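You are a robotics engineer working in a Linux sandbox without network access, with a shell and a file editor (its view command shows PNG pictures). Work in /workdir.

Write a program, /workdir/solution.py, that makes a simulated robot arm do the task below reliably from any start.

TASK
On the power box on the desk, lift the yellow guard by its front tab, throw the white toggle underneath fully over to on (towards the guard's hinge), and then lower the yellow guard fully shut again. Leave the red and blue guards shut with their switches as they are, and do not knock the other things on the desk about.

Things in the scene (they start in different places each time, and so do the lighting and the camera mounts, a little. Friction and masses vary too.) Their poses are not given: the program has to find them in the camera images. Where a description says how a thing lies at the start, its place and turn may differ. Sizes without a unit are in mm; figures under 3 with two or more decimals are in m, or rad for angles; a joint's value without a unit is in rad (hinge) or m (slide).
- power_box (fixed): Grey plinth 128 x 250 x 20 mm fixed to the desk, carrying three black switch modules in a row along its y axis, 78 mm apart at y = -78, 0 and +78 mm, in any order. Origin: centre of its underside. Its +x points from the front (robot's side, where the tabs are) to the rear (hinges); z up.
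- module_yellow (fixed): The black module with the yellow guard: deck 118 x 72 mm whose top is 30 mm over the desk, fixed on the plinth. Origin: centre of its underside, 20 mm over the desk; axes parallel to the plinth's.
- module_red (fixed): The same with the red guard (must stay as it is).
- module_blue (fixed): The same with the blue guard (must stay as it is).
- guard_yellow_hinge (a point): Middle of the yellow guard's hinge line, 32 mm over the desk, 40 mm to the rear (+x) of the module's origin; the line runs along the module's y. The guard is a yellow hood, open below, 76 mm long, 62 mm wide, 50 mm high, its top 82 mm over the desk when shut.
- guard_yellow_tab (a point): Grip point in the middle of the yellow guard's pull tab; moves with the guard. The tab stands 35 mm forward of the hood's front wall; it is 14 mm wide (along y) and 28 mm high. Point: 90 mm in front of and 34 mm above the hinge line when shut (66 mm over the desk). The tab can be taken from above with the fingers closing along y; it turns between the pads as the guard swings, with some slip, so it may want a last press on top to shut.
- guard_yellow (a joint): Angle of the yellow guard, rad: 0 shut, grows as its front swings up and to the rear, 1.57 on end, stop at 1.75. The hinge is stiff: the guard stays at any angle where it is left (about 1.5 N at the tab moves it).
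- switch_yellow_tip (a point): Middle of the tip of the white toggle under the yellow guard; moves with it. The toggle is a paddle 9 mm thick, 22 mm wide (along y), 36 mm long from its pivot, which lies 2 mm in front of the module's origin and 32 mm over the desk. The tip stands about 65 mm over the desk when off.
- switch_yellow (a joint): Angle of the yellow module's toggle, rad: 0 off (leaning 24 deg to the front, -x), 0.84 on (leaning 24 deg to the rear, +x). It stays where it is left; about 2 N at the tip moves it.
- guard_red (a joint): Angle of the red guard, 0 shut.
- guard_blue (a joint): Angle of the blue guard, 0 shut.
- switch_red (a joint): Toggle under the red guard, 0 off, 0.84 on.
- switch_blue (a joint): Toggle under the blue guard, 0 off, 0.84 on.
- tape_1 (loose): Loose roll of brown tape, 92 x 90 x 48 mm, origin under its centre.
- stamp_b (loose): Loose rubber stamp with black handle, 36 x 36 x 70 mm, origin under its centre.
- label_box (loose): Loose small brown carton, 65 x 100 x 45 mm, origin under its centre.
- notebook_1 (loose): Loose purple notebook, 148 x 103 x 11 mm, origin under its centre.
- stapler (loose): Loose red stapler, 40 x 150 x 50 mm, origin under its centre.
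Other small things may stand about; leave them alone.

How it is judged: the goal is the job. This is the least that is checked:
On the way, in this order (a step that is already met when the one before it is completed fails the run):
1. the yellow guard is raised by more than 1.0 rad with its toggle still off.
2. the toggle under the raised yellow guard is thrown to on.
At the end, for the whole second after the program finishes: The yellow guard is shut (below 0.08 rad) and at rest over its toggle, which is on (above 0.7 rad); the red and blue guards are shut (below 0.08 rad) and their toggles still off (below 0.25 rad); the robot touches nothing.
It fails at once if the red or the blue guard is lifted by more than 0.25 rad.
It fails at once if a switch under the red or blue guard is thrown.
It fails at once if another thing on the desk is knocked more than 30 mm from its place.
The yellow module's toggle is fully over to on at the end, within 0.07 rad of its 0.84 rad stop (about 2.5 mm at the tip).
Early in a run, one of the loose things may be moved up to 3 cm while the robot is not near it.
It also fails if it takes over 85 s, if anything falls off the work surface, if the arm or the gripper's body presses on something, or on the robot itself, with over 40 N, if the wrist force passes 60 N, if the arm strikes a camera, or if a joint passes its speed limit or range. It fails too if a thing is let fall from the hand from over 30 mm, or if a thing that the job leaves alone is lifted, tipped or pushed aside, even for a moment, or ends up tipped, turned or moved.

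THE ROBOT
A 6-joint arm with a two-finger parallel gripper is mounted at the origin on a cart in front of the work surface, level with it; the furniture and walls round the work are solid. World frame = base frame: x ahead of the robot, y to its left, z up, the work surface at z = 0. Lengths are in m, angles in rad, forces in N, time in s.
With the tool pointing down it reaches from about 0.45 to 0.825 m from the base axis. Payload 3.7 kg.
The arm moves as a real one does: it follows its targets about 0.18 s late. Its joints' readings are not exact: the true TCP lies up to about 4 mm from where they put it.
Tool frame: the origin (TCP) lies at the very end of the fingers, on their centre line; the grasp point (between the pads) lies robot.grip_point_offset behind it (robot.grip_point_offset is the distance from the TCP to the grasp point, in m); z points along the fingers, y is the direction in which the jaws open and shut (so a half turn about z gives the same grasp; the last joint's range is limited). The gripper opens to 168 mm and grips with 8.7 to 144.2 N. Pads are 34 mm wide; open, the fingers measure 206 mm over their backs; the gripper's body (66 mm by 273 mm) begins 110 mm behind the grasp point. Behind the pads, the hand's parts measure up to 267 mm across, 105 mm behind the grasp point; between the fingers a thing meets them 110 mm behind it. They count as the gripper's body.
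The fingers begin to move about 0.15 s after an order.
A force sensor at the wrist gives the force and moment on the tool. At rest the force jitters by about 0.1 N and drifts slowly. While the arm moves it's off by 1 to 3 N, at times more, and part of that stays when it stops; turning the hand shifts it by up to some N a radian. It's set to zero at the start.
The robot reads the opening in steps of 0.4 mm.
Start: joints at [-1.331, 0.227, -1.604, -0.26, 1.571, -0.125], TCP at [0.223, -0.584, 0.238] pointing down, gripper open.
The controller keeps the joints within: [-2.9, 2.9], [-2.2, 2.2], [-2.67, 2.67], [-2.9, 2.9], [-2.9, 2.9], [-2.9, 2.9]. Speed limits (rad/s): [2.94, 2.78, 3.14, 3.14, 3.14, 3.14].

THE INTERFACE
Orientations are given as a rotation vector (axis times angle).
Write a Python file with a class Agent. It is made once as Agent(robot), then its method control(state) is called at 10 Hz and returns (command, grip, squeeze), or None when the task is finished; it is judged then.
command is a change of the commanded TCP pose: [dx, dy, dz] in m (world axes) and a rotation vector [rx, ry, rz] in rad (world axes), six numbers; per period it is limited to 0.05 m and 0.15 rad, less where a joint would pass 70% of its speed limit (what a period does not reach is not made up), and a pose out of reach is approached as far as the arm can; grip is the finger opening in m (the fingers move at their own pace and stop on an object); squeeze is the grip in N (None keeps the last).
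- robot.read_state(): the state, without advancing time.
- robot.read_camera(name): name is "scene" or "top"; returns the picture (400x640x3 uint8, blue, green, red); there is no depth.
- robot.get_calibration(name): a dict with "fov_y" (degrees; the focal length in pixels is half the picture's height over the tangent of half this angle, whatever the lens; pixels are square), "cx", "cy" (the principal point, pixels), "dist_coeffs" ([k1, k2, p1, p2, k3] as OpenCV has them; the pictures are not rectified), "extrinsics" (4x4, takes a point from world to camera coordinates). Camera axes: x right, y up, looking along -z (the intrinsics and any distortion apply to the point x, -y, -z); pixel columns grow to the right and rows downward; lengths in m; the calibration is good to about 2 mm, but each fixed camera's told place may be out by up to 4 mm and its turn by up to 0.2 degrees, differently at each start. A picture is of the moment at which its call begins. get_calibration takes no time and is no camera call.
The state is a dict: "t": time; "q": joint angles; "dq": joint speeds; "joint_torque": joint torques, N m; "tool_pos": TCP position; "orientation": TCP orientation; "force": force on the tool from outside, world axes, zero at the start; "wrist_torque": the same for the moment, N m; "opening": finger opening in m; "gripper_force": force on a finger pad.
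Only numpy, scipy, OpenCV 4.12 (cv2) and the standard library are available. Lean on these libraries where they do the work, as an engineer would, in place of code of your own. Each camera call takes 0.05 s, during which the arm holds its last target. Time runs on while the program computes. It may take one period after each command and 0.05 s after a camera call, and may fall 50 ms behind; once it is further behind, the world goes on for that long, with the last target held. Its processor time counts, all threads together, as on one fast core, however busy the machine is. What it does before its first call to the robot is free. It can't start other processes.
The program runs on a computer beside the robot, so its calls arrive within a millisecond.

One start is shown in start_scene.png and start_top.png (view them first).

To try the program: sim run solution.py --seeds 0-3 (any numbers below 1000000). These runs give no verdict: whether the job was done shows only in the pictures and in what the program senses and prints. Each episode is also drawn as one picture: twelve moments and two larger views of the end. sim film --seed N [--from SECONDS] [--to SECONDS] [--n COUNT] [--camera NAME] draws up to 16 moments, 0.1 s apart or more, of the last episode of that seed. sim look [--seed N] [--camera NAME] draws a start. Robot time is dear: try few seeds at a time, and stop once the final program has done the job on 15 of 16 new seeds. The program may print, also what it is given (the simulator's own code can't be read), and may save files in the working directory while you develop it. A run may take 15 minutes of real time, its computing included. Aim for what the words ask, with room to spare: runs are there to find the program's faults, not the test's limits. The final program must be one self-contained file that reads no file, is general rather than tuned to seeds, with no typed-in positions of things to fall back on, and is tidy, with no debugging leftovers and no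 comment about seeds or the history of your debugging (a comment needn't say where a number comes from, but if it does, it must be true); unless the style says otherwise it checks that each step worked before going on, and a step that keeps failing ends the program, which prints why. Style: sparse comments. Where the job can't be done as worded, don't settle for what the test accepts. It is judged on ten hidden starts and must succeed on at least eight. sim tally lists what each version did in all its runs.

```bash
cd /workdir; ls -la; sim --help; nproc; python3 -V
```

View /workdir/start_scene.png

View /workdir/start_top.png

```text
total 836
drwxr-xr-x  3 agent agent   4096 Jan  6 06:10 .
drwxr-xr-x 23 root  root    4096 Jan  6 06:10 ..
drwxr-xr-x  2 agent agent   4096 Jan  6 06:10 pics
-rw-r--r--  1 agent agent 414314 Jan  1  1970 start_scene.png
-rw-r--r--  1 agent agent 422039 Jan  1  1970 start_top.png
usage: sim [-h] {run,look,film,tally} ...

positional arguments:
  {run,look,film,tally}

options:
  -h, --help            show this help message and exit
4
Python 3.13.15
```

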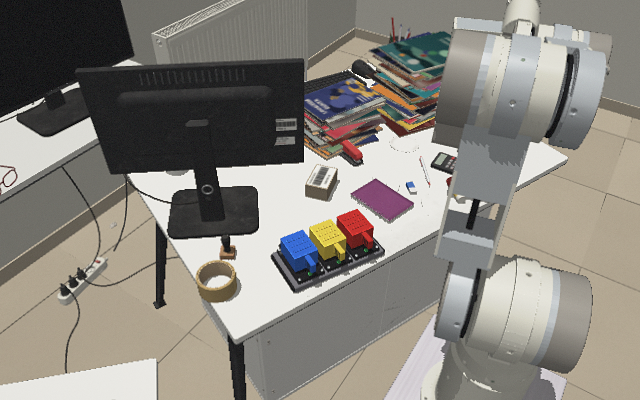

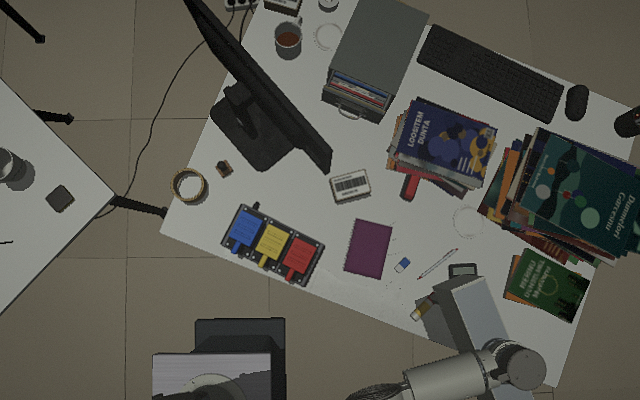

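```bash
cd /workdir; for c in run look film tally; do sim $c --help; done; for s in 1 2 3 4; do sim look --seed $s; done; ls pics
```

```text
usage: sim run [-h] [--seeds SEEDS] [--film] program

positional arguments:
  program

options:
  -h, --help     show this help message and exit
  --seeds SEEDS
  --film
usage: sim look [-h] [--seed SEED] [--camera CAMERA]

options:
  -h, --help       show this help message and exit
  --seed SEED
  --camera CAMERA
usage: sim film [-h] [--seed SEED] [--from START] [--to STOP] [--n N]
                [--camera CAMERA]

options:
  -h, --help       show this help message and exit
  --seed SEED
  --from START
  --to STOP
  --n N
  --camera CAMERA
usage: sim tally [-h] [program]

positional arguments:
  program

options:
  -h, --help  show this help message and exit
picture: /workdir/pics/look_1.png
picture: /workdir/pics/look_2.png
picture: /workdir/pics/look_3.png
picture: /workdir/pics/look_4.png
look_1.png
look_2.png
look_3.png
look_4.png
```

View /workdir/pics/look_1.png

View /workdir/pics/look_2.png

View /workdir/pics/look_3.png

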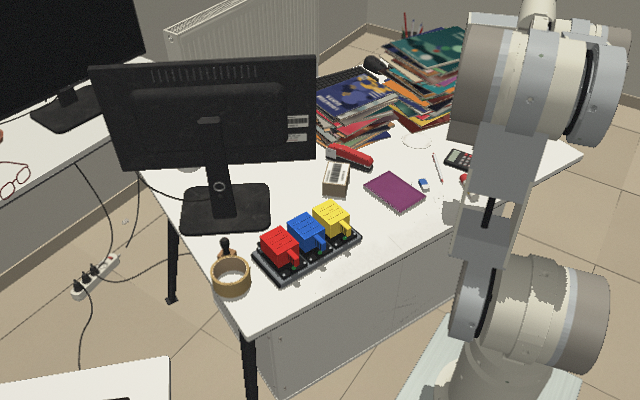

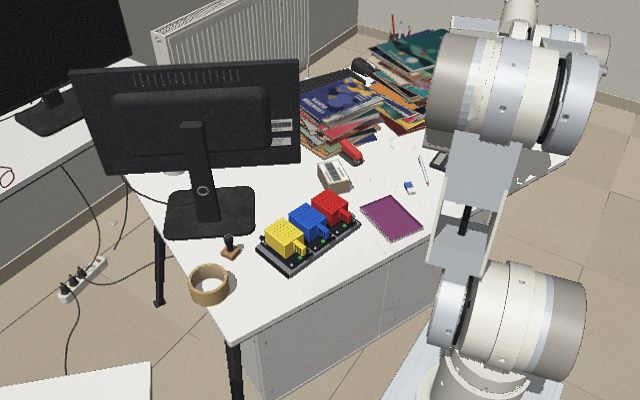

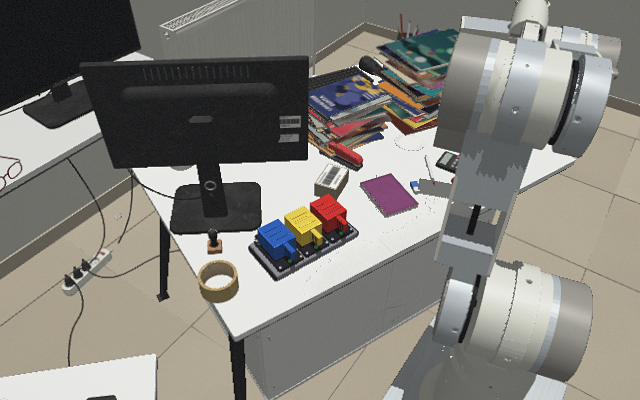

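```bash
cd /workdir; mkdir -p data; cat > grab.py <<'E'
import numpy as np, pickle, os, glob
class Agent:
    def __init__(s, robot):
        s.r=robot
    def control(s, st):
        d={'st':st}
        for c in ('scene','top'):
            d[c]=[s.r.read_camera(c) for _ in range(2)]; d[c+'_cal']=s.r.get_calibration(c)
        n=len(glob.glob('/workdir/data/g*.pkl'))
        pickle.dump(d,open('/workdir/data/g%d_%d.pkl'%(n,int(d['top'][0].sum())%1000),'wb'))
        print(st, d['scene_cal'], d['top_cal'], s.r.grip_point_offset, [a for a in dir(s.r) if a[0]!='_'])
        return None
E
sim run grab.py --seeds 0-5; ls data pics
```

```text
seed 0: ran (1.5 s)
  peaks (forces smoothed over 0.04 s; joint_speed as a share of its limit): {'wrist_N': 0.04, 'joint_speed': 0.0}
  printed:
    {'t': 0.0, 'q': array([-1.33110243,  0.22723151, -1.60495418, -0.25952795,  1.57080123,
           -0.12510633]), 'dq': array([ 0.00065628, -0.00029788, -0.00151323, -0.00080772, -0.00117779,
           -0.00042801]), 'joint_torque': array([ 2.29373177e-02, -4.48042741e+01,  3.36595203e+01, -8.81815168e+00,
           -1.48897798e-02,  1.12271190e-02]), 'tool_pos': array([ 0.22287509, -0.58339774,  0.23758214]), 'orientation': array([-2.58651462e+00,  1.78093724e+00,  2.17650883e-03]), 'force': array([0., 0., 0.]), 'wrist_torque': array([-5.36676866e-05, -7.55121496e-04,  4.56780846e-04]), 'gripper_force': 0.0, 'opening': 0.167926} {'fov_y': 42.58907654854686, 'cx': 317.55075927398025, 'cy': 200.30705314543692, 'dist_coeffs': array([-0.03385602,  0.        ,  0.        ,  0.        ,  0.        ]), 'extrinsics': array([[-0.85154866, -0.52392258, -0.01923561,  0.29834441],
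           [ 0.34060777, -0.58074797,  0.73940391, -0.38195121],
           [-0.39856144,  0.62308661,  0.67298726, -0.98502224],
           [ 0.        ,  0.        ,  0.        ,  1.        ]])} {'fov_y': 43.68212492399541, 'cx': 311.9334002236472, 'cy': 203.05951910595985, 'dist_coeffs': array([-0.07499971,  0.        ,  0.        ,  0.        ,  0.        ]), 'extrinsics': array([[ 0.00408927, -0.99998979,  0.00192278, -0.24474619],
           [ 0.99510404,  0.00425915,  0.09874113, -0.55154722],
           [-0.09874831,  0.00150959,  0.9951113 , -1.32875626],
           [ 0.        ,  0.        ,  0.        ,  1.        ]])} 0.0115 ['IKError', 'get_calibration', 'grip_point_offset', 'read_camera', 'read_state']
seed 1: ran (1.5 s)
  peaks (forces smoothed over 0.04 s; joint_speed as a share of its limit): {'wrist_N': 0.04, 'joint_speed': 0.0}
  printed:
    {'t': 0.0, 'q': array([-1.3310995 ,  0.22723419, -1.60495826, -0.25953087,  1.57080206,
           -0.12509858]), 'dq': array([-0.00023254,  0.00032868, -0.00132366, -0.00032628,  0.00129554,
            0.00069348]), 'joint_torque': array([ 2.90211096e-02, -4.48410627e+01,  3.36734056e+01, -8.81398532e+00,
            1.61118698e-02,  2.61307453e-02]), 'tool_pos': array([ 0.22287684, -0.58339614,  0.23757892]), 'orientation': array([-2.58650771e+00,  1.78094167e+00,  2.18016947e-03]), 'force': array([0., 0., 0.]), 'wrist_torque': array([0.00875229, 0.00583452, 0.00329796]), 'gripper_force': 0.0, 'opening': 0.167926} {'fov_y': 42.58907654854686, 'cx': 317.55075927398025, 'cy': 200.30705314543692, 'dist_coeffs': array([-0.03385602,  0.        ,  0.        ,  0.        ,  0.        ]), 'extrinsics': array([[-0.82694028, -0.56227749, -0.00371434,  0.32750135],
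           [ 0.37692864, -0.55922572,  0.73837077, -0.39166127],
           [-0.41724642,  0.60918849,  0.67438477, -0.98643888],
           [ 0.        ,  0.        ,  0.        ,  1.        ]])} {'fov_y': 43.68212492399541, 'cx': 311.9334002236472, 'cy': 203.05951910595985, 'dist_coeffs': array([-0.07499971,  0.        ,  0.        ,  0.        ,  0.        ]), 'extrinsics': array([[-0.01934351, -0.99979203,  0.00645874, -0.25251671],
           [ 0.99706786, -0.01881163,  0.07417419, -0.52632562],
           [-0.07403726,  0.0078746 ,  0.99722439, -1.33733681],
           [ 0.        ,  0.        ,  0.        ,  1.        ]])} 0.0115 ['IKError', 'get_calibration', 'grip_point_offset', 'read_camera', 'read_state']
seed 2: ran (1.5 s)
  peaks (forces smoothed over 0.04 s; joint_speed as a share of its limit): {'wrist_N': 0.04, 'joint_speed': 0.0}
  printed:
    {'t': 0.0, 'q': array([-1.33109556,  0.22723429, -1.60495638, -0.25952823,  1.57079887,
           -0.12509623]), 'dq': array([-0.00039283, -0.0004738 ,  0.00059127,  0.00019096,  0.00067274,
           -0.00137311]), 'joint_torque': array([ 2.30381020e-02, -4.48657925e+01,  3.36584239e+01, -8.81871096e+00,
           -1.23441285e-02, -2.02036810e-02]), 'tool_pos': array([ 0.22287815, -0.58339542,  0.23757928]), 'orientation': array([-2.58651062e+00,  1.78094063e+00,  2.18451364e-03]), 'force': array([0., 0., 0.]), 'wrist_torque': array([-0.00013436,  0.00127152,  0.00095884]), 'gripper_force': 0.0, 'opening': 0.167926} {'fov_y': 42.58907654854686, 'cx': 317.55075927398025, 'cy': 200.30705314543692, 'dist_coeffs': array([-0.03385602,  0.        ,  0.        ,  0.        ,  0.        ]), 'extrinsics': array([[-0.83171906, -0.55519386,  0.00178457,  0.29123768],
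           [ 0.37629689, -0.56134972,  0.73708014, -0.39742834],
           [-0.4082206 ,  0.61371513,  0.67580299, -0.99026015],
           [ 0.        ,  0.        ,  0.        ,  1.        ]])} {'fov_y': 43.68212492399541, 'cx': 311.9334002236472, 'cy': 203.05951910595985, 'dist_coeffs': array([-0.07499971,  0.        ,  0.        ,  0.        ,  0.        ]), 'extrinsics': array([[-0.02902781, -0.99956545, -0.00512817, -0.23933788],
           [ 0.99508799, -0.02938278,  0.09453332, -0.54343948],
           [-0.09464292, -0.00235889,  0.99550849, -1.35687873],
           [ 0.        ,  0.        ,  0.        ,  1.        ]])} 0.0115 ['IKError', 'get_calibration', 'grip_point_offset', 'read_camera', 'read_state']
seed 3: ran (1.5 s)
  peaks (forces smoothed over 0.04 s; joint_speed as a share of its limit): {'wrist_N': 0.04, 'joint_speed': 0.0}
  printed:
    {'t': 0.0, 'q': array([-1.3310984 ,  0.22723376, -1.60495931, -0.25952856,  1.570806  ,
           -0.12510012]), 'dq': array([-6.04498580e-04,  7.44302308e-04, -8.54235025e-05,  4.46817173e-04,
           -3.59981901e-04, -1.07127580e-03]), 'joint_torque': array([-4.42859056e-04, -4.49073409e+01,  3.36521036e+01, -8.78723620e+00,
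            8.94646353e-04, -4.01805797e-03]), 'tool_pos': array([ 0.22287842, -0.58339453,  0.23757809]), 'orientation': array([-2.58650604e+00,  1.78093548e+00,  2.17947404e-03]), 'force': array([0., 0., 0.]), 'wrist_torque': array([-0.00689019,  0.00107919,  0.00525257]), 'gripper_force': 0.0, 'opening': 0.167926} {'fov_y': 42.58907654854686, 'cx': 317.55075927398025, 'cy': 200.30705314543692, 'dist_coeffs': array([-0.03385602,  0.        ,  0.        ,  0.        ,  0.        ]), 'extrinsics': array([[-0.82238426, -0.56868272,  0.01685513,  0.29786582],
           [ 0.3942919 , -0.54833618,  0.73746954, -0.40508134],
           [-0.41014391,  0.61312919,  0.67517003, -0.99536735],
           [ 0.        ,  0.        ,  0.        ,  1.        ]])} {'fov_y': 43.68212492399541, 'cx': 311.9334002236472, 'cy': 203.05951910595985, 'dist_coeffs': array([-0.07499971,  0.        ,  0.        ,  0.        ,  0.        ]), 'extrinsics': array([[-0.01256237, -0.99990992, -0.00472624, -0.24704323],
           [ 0.99657523, -0.01290653,  0.08167758, -0.53683133],
           [-0.08173122, -0.00368399,  0.9966476 , -1.35814243],
           [ 0.        ,  0.        ,  0.        ,  1.        ]])} 0.0115 ['IKError', 'get_calibration', 'grip_point_offset', 'read_camera', 'read_state']
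seed 4: ran (1.5 s)
  peaks (forces smoothed over 0.04 s; joint_speed as a share of its limit): {'wrist_N': 0.04, 'joint_speed': 0.0}
  printed:
    {'t': 0.0, 'q': array([-1.33109881,  0.22723431, -1.60495721, -0.25952621,  1.57080267,
           -0.12510032]), 'dq': array([-0.00012693,  0.00040647, -0.00059167, -0.00084651, -0.0006993 ,
           -0.00012227]), 'joint_torque': array([ 1.81454414e-02, -4.48875600e+01,  3.36519779e+01, -8.80758548e+00,
           -3.74339174e-02, -1.53470692e-02]), 'tool_pos': array([ 0.22287718, -0.58339492,  0.23757835]), 'orientation': array([-2.58650746e+00,  1.78093686e+00,  2.18389393e-03]), 'force': array([0., 0., 0.]), 'wrist_torque': array([ 0.00122227, -0.00228604,  0.01069757]), 'gripper_force': 0.0, 'opening': 0.167926} {'fov_y': 42.58907654854686, 'cx': 317.55075927398025, 'cy': 200.30705314543692, 'dist_coeffs': array([-0.03385602,  0.        ,  0.        ,  0.        ,  0.        ]), 'extrinsics': array([[-0.83293106, -0.55334895,  0.00554826,  0.31204345],
           [ 0.37853013, -0.56241337,  0.73512322, -0.39831073],
           [-0.40365924,  0.61440715,  0.67791081, -1.00962592],
           [ 0.        ,  0.        ,  0.        ,  1.        ]])} {'fov_y': 43.68212492399541, 'cx': 311.9334002236472, 'cy': 203.05951910595985, 'dist_coeffs': array([-0.07499971,  0.        ,  0.        ,  0.        ,  0.        ]), 'extrinsics': array([[-0.03153614, -0.99948623,  0.00572338, -0.24772893],
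           [ 0.99441595, -0.03079816,  0.10093752, -0.56656992],
           [-0.10070939,  0.0088746 ,  0.9948763 , -1.31992434],
           [ 0.        ,  0.        ,  0.        ,  1.        ]])} 0.0115 ['IKError', 'get_calibration', 'grip_point_offset', 'read_camera', 'read_state']
seed 5: ran (1.5 s)
  peaks (forces smoothed over 0.04 s; joint_speed as a share of its limit): {'wrist_N': 0.04, 'joint_speed': 0.0}
  printed:
    {'t': 0.0, 'q': array([-1.33109818,  0.22723121, -1.60495797, -0.25953303,  1.57080323,
           -0.125104  ]), 'dq': array([ 0.00036281,  0.0014586 , -0.00085271, -0.00141997,  0.00029007,
           -0.00044822]), 'joint_torque': array([ 2.09204686e-02, -4.49389787e+01,  3.36238778e+01, -8.79465477e+00,
           -4.49636905e-02,  1.30664397e-02]), 'tool_pos': array([ 0.2228782 , -0.58339674,  0.23758142]), 'orientation': array([-2.58651598e+00,  1.78093450e+00,  2.17257693e-03]), 'force': array([0., 0., 0.]), 'wrist_torque': array([-0.01029524, -0.00362095, -0.00087833]), 'gripper_force': 0.0, 'opening': 0.167926} {'fov_y': 42.58907654854686, 'cx': 317.55075927398025, 'cy': 200.30705314543692, 'dist_coeffs': array([-0.03385602,  0.        ,  0.        ,  0.        ,  0.        ]), 'extrinsics': array([[-0.8287371 , -0.55955056, -0.00989941,  0.32891059],
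           [ 0.36072191, -0.54761363,  0.75498279, -0.40403959],
           [-0.42787209,  0.62211131,  0.65566988, -0.98351715],
           [ 0.        ,  0.        ,  0.        ,  1.        ]])} {'fov_y': 43.68212492399541, 'cx': 311.9334002236472, 'cy': 203.05951910595985, 'dist_coeffs': array([-0.07499971,  0.        ,  0.        ,  0.        ,  0.        ]), 'extrinsics': array([[-0.01847338, -0.99982758,  0.00188431, -0.24806307],
           [ 0.99417491, -0.01816872,  0.10623631, -0.54759631],
           [-0.10618376,  0.00383588,  0.99433912, -1.35018924],
           [ 0.        ,  0.        ,  0.        ,  1.        ]])} 0.0115 ['IKError', 'get_calibration', 'grip_point_offset', 'read_camera', 'read_state']
6 run
data:
g0_590.pkl
g1_604.pkl
g2_79.pkl
g3_746.pkl
g4_828.pkl
g5_710.pkl

pics:
look_1.png
look_2.png
look_3.png
look_4.png
```

```bash
cd /workdir; cat > crop.py <<'E'
import pickle,glob,cv2,numpy as np
rows=[]
for f in sorted(glob.glob('data/g*.pkl'))[:3]:
    d=pickle.load(open(f,'rb'))
    a=d['scene'][0][185:295,240:400]; b=d['top'][0][185:295,195:355]
    rows.append(np.hstack([cv2.resize(x,None,fx=5,fy=5,interpolation=cv2.INTER_NEAREST) for x in (a,b)]))
    for c in ('scene','top'):
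        print(np.linalg.inv(d[c+'_cal']['extrinsics'])[:3,3], np.abs(d[c][0].astype(int)-d[c][1]).mean())
cv2.imwrite('pics/c.png',np.vstack(rows))
E
python3 crop.py
```

View /workdir/pics/c.png

```text
[0.00686432 0.56604679 0.95564703] 1.7205546875
[ 0.42088505 -0.25183426  1.37429559] 2.1882838541666665
[-0.01246562  0.54633472  0.96163757] 1.6159479166666666
[ 0.40540368 -0.25840236  1.40093006] 2.15409375
[-0.0035634   0.55755917  0.96575679] 1.7177669270833333
[ 0.42088671 -0.25895299  1.39626889] 2.1746497395833333
```

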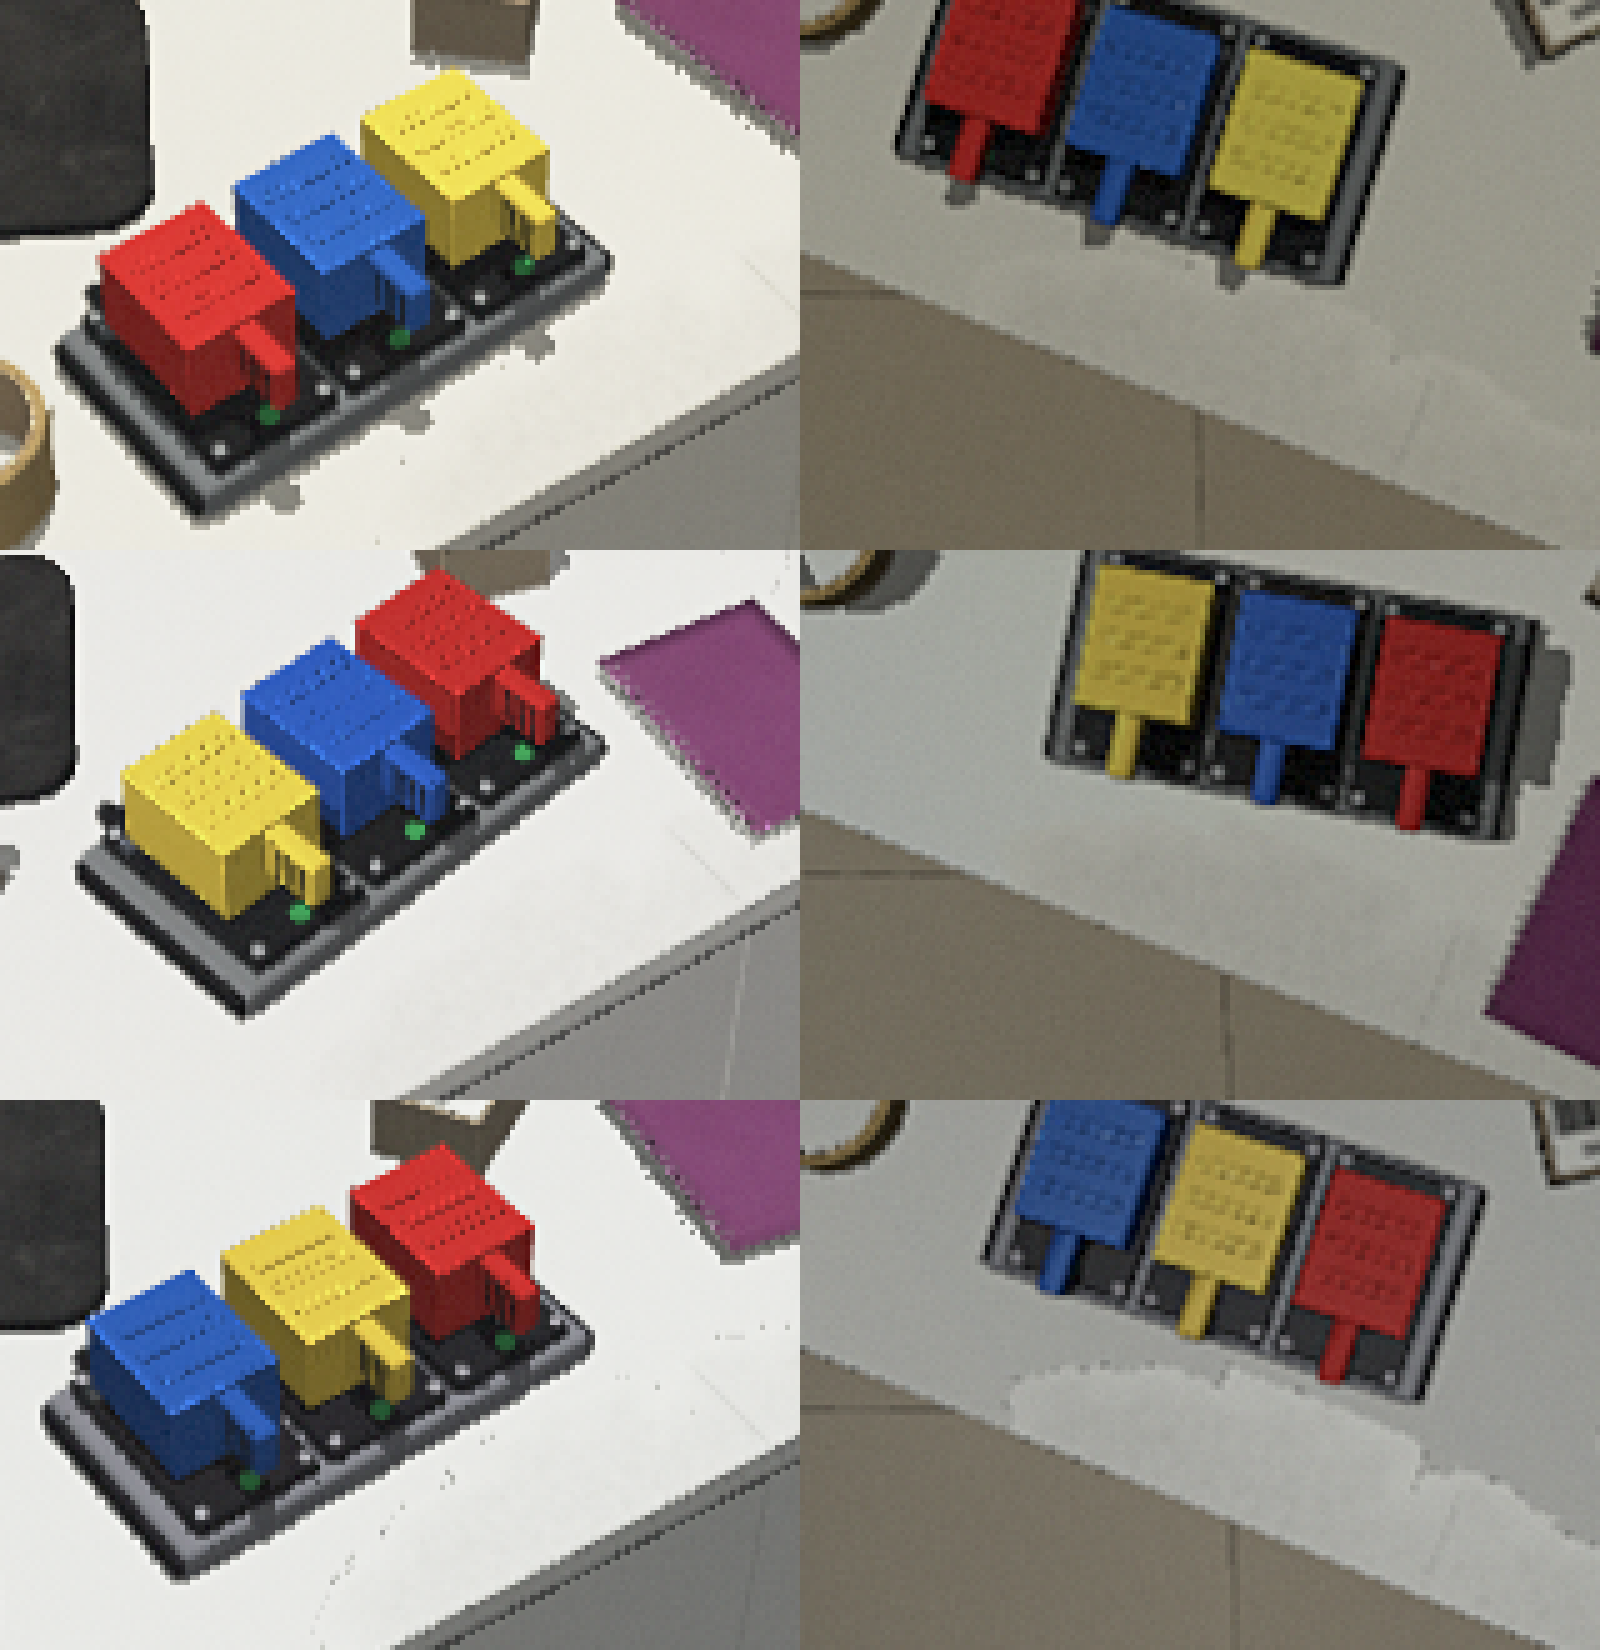

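```bash
cd /workdir; cat > vis.py <<'E'
import itertools
import cv2, numpy as np
from scipy.optimize import least_squares
from scipy.spatial.transform import Rotation

HINGE = np.array([0.040, 0.0, 0.032])
PITCH = 0.078
HUES = {"yellow": 26, "red": 0, "blue": 109}
def cuboid(x, half_width, z):
    return np.array(list(itertools.product(x, (-half_width, half_width), z)))
WALL=-0.036
def guard(wall=WALL, tab=0.035, L=0.076):
    return [cuboid((wall, wall+L), 0.031, (0.032, 0.082)), cuboid((wall-tab, wall), 0.007, (0.052, 0.080))]

class Camera:
    def __init__(self, cal):
        f = 200 / np.tan(np.radians(cal["fov_y"]) / 2)
        self.K = np.array([[f, 0, cal["cx"]], [0, f, cal["cy"]], [0, 0, 1]])
        self.dist = np.asarray(cal["dist_coeffs"], float)
        pose = np.diag([1.0, -1.0, -1.0]) @ np.asarray(cal["extrinsics"])[:3]
        self.R, self.t = pose[:, :3], pose[:, 3].copy()
        self.centre = -self.R.T @ self.t
    def project(self, points):
        return cv2.projectPoints(np.asarray(points,float), cv2.Rodrigues(self.R)[0], self.t, self.K, self.dist)[0][:, 0]
    def on_plane(self, pixels, z):
        p = cv2.undistortPoints(np.asarray(pixels, float).reshape(-1, 1, 2), self.K, self.dist)[:, 0]
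        rays = np.c_[p, np.ones(len(p))] @ self.R
        return self.centre + rays * ((z - self.centre[2]) / rays[:, 2:])

def colour_mask(image, colour):
    h, s, v = cv2.split(cv2.cvtColor(image, cv2.COLOR_BGR2HSV).astype(int))
    return (np.abs((h - HUES[colour] + 90) % 180 - 90) <= 8) & (s > 130) & (v > 50)

def blobs(cam, image, colour):
    n, lab, stats, cen = cv2.connectedComponentsWithStats(colour_mask(image, colour).astype(np.uint8))
    out=[]
    for i in range(1,n):
        p=cam.on_plane(cen[i],0.082)[0]
        area=stats[i,4]*(np.linalg.norm(p-cam.centre)/cam.K[0,0])**2
        if 0.003<area<0.009: out.append(p[:2])
    return out

def coarse(cam,image):
    best=None
    for trio in itertools.product(*(blobs(cam,image,c) for c in HUES)):
        trio=np.array(trio); mid=trio.mean(0)
        ax=np.linalg.svd(trio-mid)[2][0]
        fwd=np.array([ax[1],-ax[0]])
        if fwd@mid<0: ax,fwd=-ax,-fwd
        slots=np.argsort(np.argsort((trio-mid)@ax))-1
        err=np.abs(trio-mid-np.outer(slots*PITCH,ax)).max()
        if best is None or err<best[0]: best=(err,np.r_[mid,np.arctan2(fwd[1],fwd[0])],slots)
    return best

def place(pose, pts):
    return Rotation.from_euler('z',pose[2]).apply(pts)+[pose[0],pose[1],0]

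def render(cam, solids, roi, S=6):
    x,y,w,h=roi
    lab=np.zeros((h*S,w*S,3),np.uint8)
    for ch,pts in sorted(solids,key=lambda s:-np.linalg.norm(s[1].mean(0)-cam.centre)):
        px=((cam.project(pts)-[x,y]+0.5)*S-0.5)*16
        cv2.fillConvexPoly(lab,cv2.convexHull(np.round(px).astype(np.int32)),[255*(ch==i) for i in range(3)],shift=4)
    return cv2.resize(lab,(w,h),interpolation=cv2.INTER_AREA)/255.

if __name__=='__main__':
    import pickle,glob,time
    rows=[]
    for f in sorted(glob.glob('data/g*.pkl')):
        d=pickle.load(open(f,'rb'))
        cams={c:Camera(d[c+'_cal']) for c in('top','scene')}
        err,p0,slots=coarse(cams['top'],d['top'][0])
        print(f,err,p0,slots)
        row=[]
        for c,cam in cams.items():
            im=d[c][0]
            roi=cv2.boundingRect(cam.project(place(p0,cuboid((-.09,.06),.13,(.02,.09)))).astype(np.int32))
            x,y,w,h=roi; crop=im[y:y+h,x:x+w]
            seen=np.dstack([colour_mask(crop,k) for k in HUES]).astype(float)
            def model(p): return render(cam,[(i,place(p,s+[0,slots[i]*PITCH,0])) for i in range(3) for s in guard(WALL,*p[3:])],roi)
            def res(p): return cv2.GaussianBlur(model(p0e+(p-1)*sc)-seen,(0,0),1.0).ravel()
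            p0e=np.r_[p0,0.035,0.076]; sc=np.array([1,1,10,1,1])
            t=time.time()
            r=least_squares(res,np.ones(5),diff_step=5e-4,jac='3-point',x_scale=0.003,max_nfev=15)
            p=p0e+(r.x-1)*sc
            m=model(p)
            print('  ',c,np.round(p,4),round(r.cost,1),round(time.time()-t,2), np.minimum(m,seen).sum((0,1))/np.maximum(m,seen).sum((0,1)))
            row.append(cv2.resize(np.clip(128+127*(seen-m),0,255).astype(np.uint8),(600,450),interpolation=0))
        rows.append(np.hstack(row))
    cv2.imwrite('pics/c.png',np.vstack(rows[:3]))
E
python3 vis.py
```

View /workdir/pics/c.png

```text
data/g0_590.pkl 0.0005673127234209763 [ 0.51525517 -0.13413048 -0.31483857] [-1  1  0]
   top [ 0.5195 -0.1334 -0.3159  0.0336  0.0759] 21.3 0.49 [0.93415277 0.88643072 0.92088761]
   scene [ 0.5244 -0.136  -0.3094  0.0345  0.0703] 16.2 0.45 [0.93074301 0.94517845 0.93770739]
data/g1_604.pkl 0.00059516289494356 [ 0.51298034 -0.20120858 -0.2077094 ] [ 1 -1  0]
   top [ 0.5179 -0.2011 -0.2109  0.0341  0.0749] 9.6 0.16 [0.91090134 0.94817275 0.9526507 ]
   scene [ 0.5115 -0.1943 -0.2079  0.0341  0.0712] 17.0 0.57 [0.93572746 0.92813761 0.93575673]
data/g2_79.pkl 0.0005674539286867758 [ 0.51675421 -0.16970707 -0.32225503] [ 0 -1  1]
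   top [ 0.5208 -0.1696 -0.3248  0.0327  0.0756] 20.3 0.21 [0.92454953 0.95077576 0.87442796]
   scene [ 0.5258 -0.1694 -0.3198  0.0346  0.071 ] 15.7 0.4 [0.94517669 0.9311352  0.93847463]
data/g3_746.pkl 0.0006823104874328356 [ 0.44989414 -0.1990281  -0.59648912] [ 1  0 -1]
   top [ 0.4521 -0.1996 -0.5984  0.0315  0.0775] 4.4 0.27 [0.93687612 0.95508392 0.9531081 ]
   scene [ 0.4746 -0.2318 -0.6115  0.0542  0.0279] 145.3 0.71 [0.77131929 0.73535804 0.69338758]
data/g4_828.pkl 0.000763286337798201 [ 0.47935884 -0.2269037  -0.69289279] [-1  1  0]
   top [ 0.4821 -0.2281 -0.6932  0.0325  0.0768] 7.4 0.4 [0.95262815 0.91671481 0.95829268]
   scene [ 0.5184 -0.2659 -0.695   0.0558  0.0253] 95.4 0.56 [0.73415317 0.82205321 0.77888947]
data/g5_710.pkl 0.0006865901694865367 [ 0.43928931 -0.33010542 -0.69849066] [ 0 -1  1]
   top [ 0.4424 -0.3332 -0.699   0.0333  0.0753] 5.2 0.58 [0.94170709 0.93430044 0.95720985]
   scene [ 0.4504 -0.337  -0.6894  0.0358  0.0691] 33.7 0.46 [0.92591035 0.92233117 0.88195626]
```

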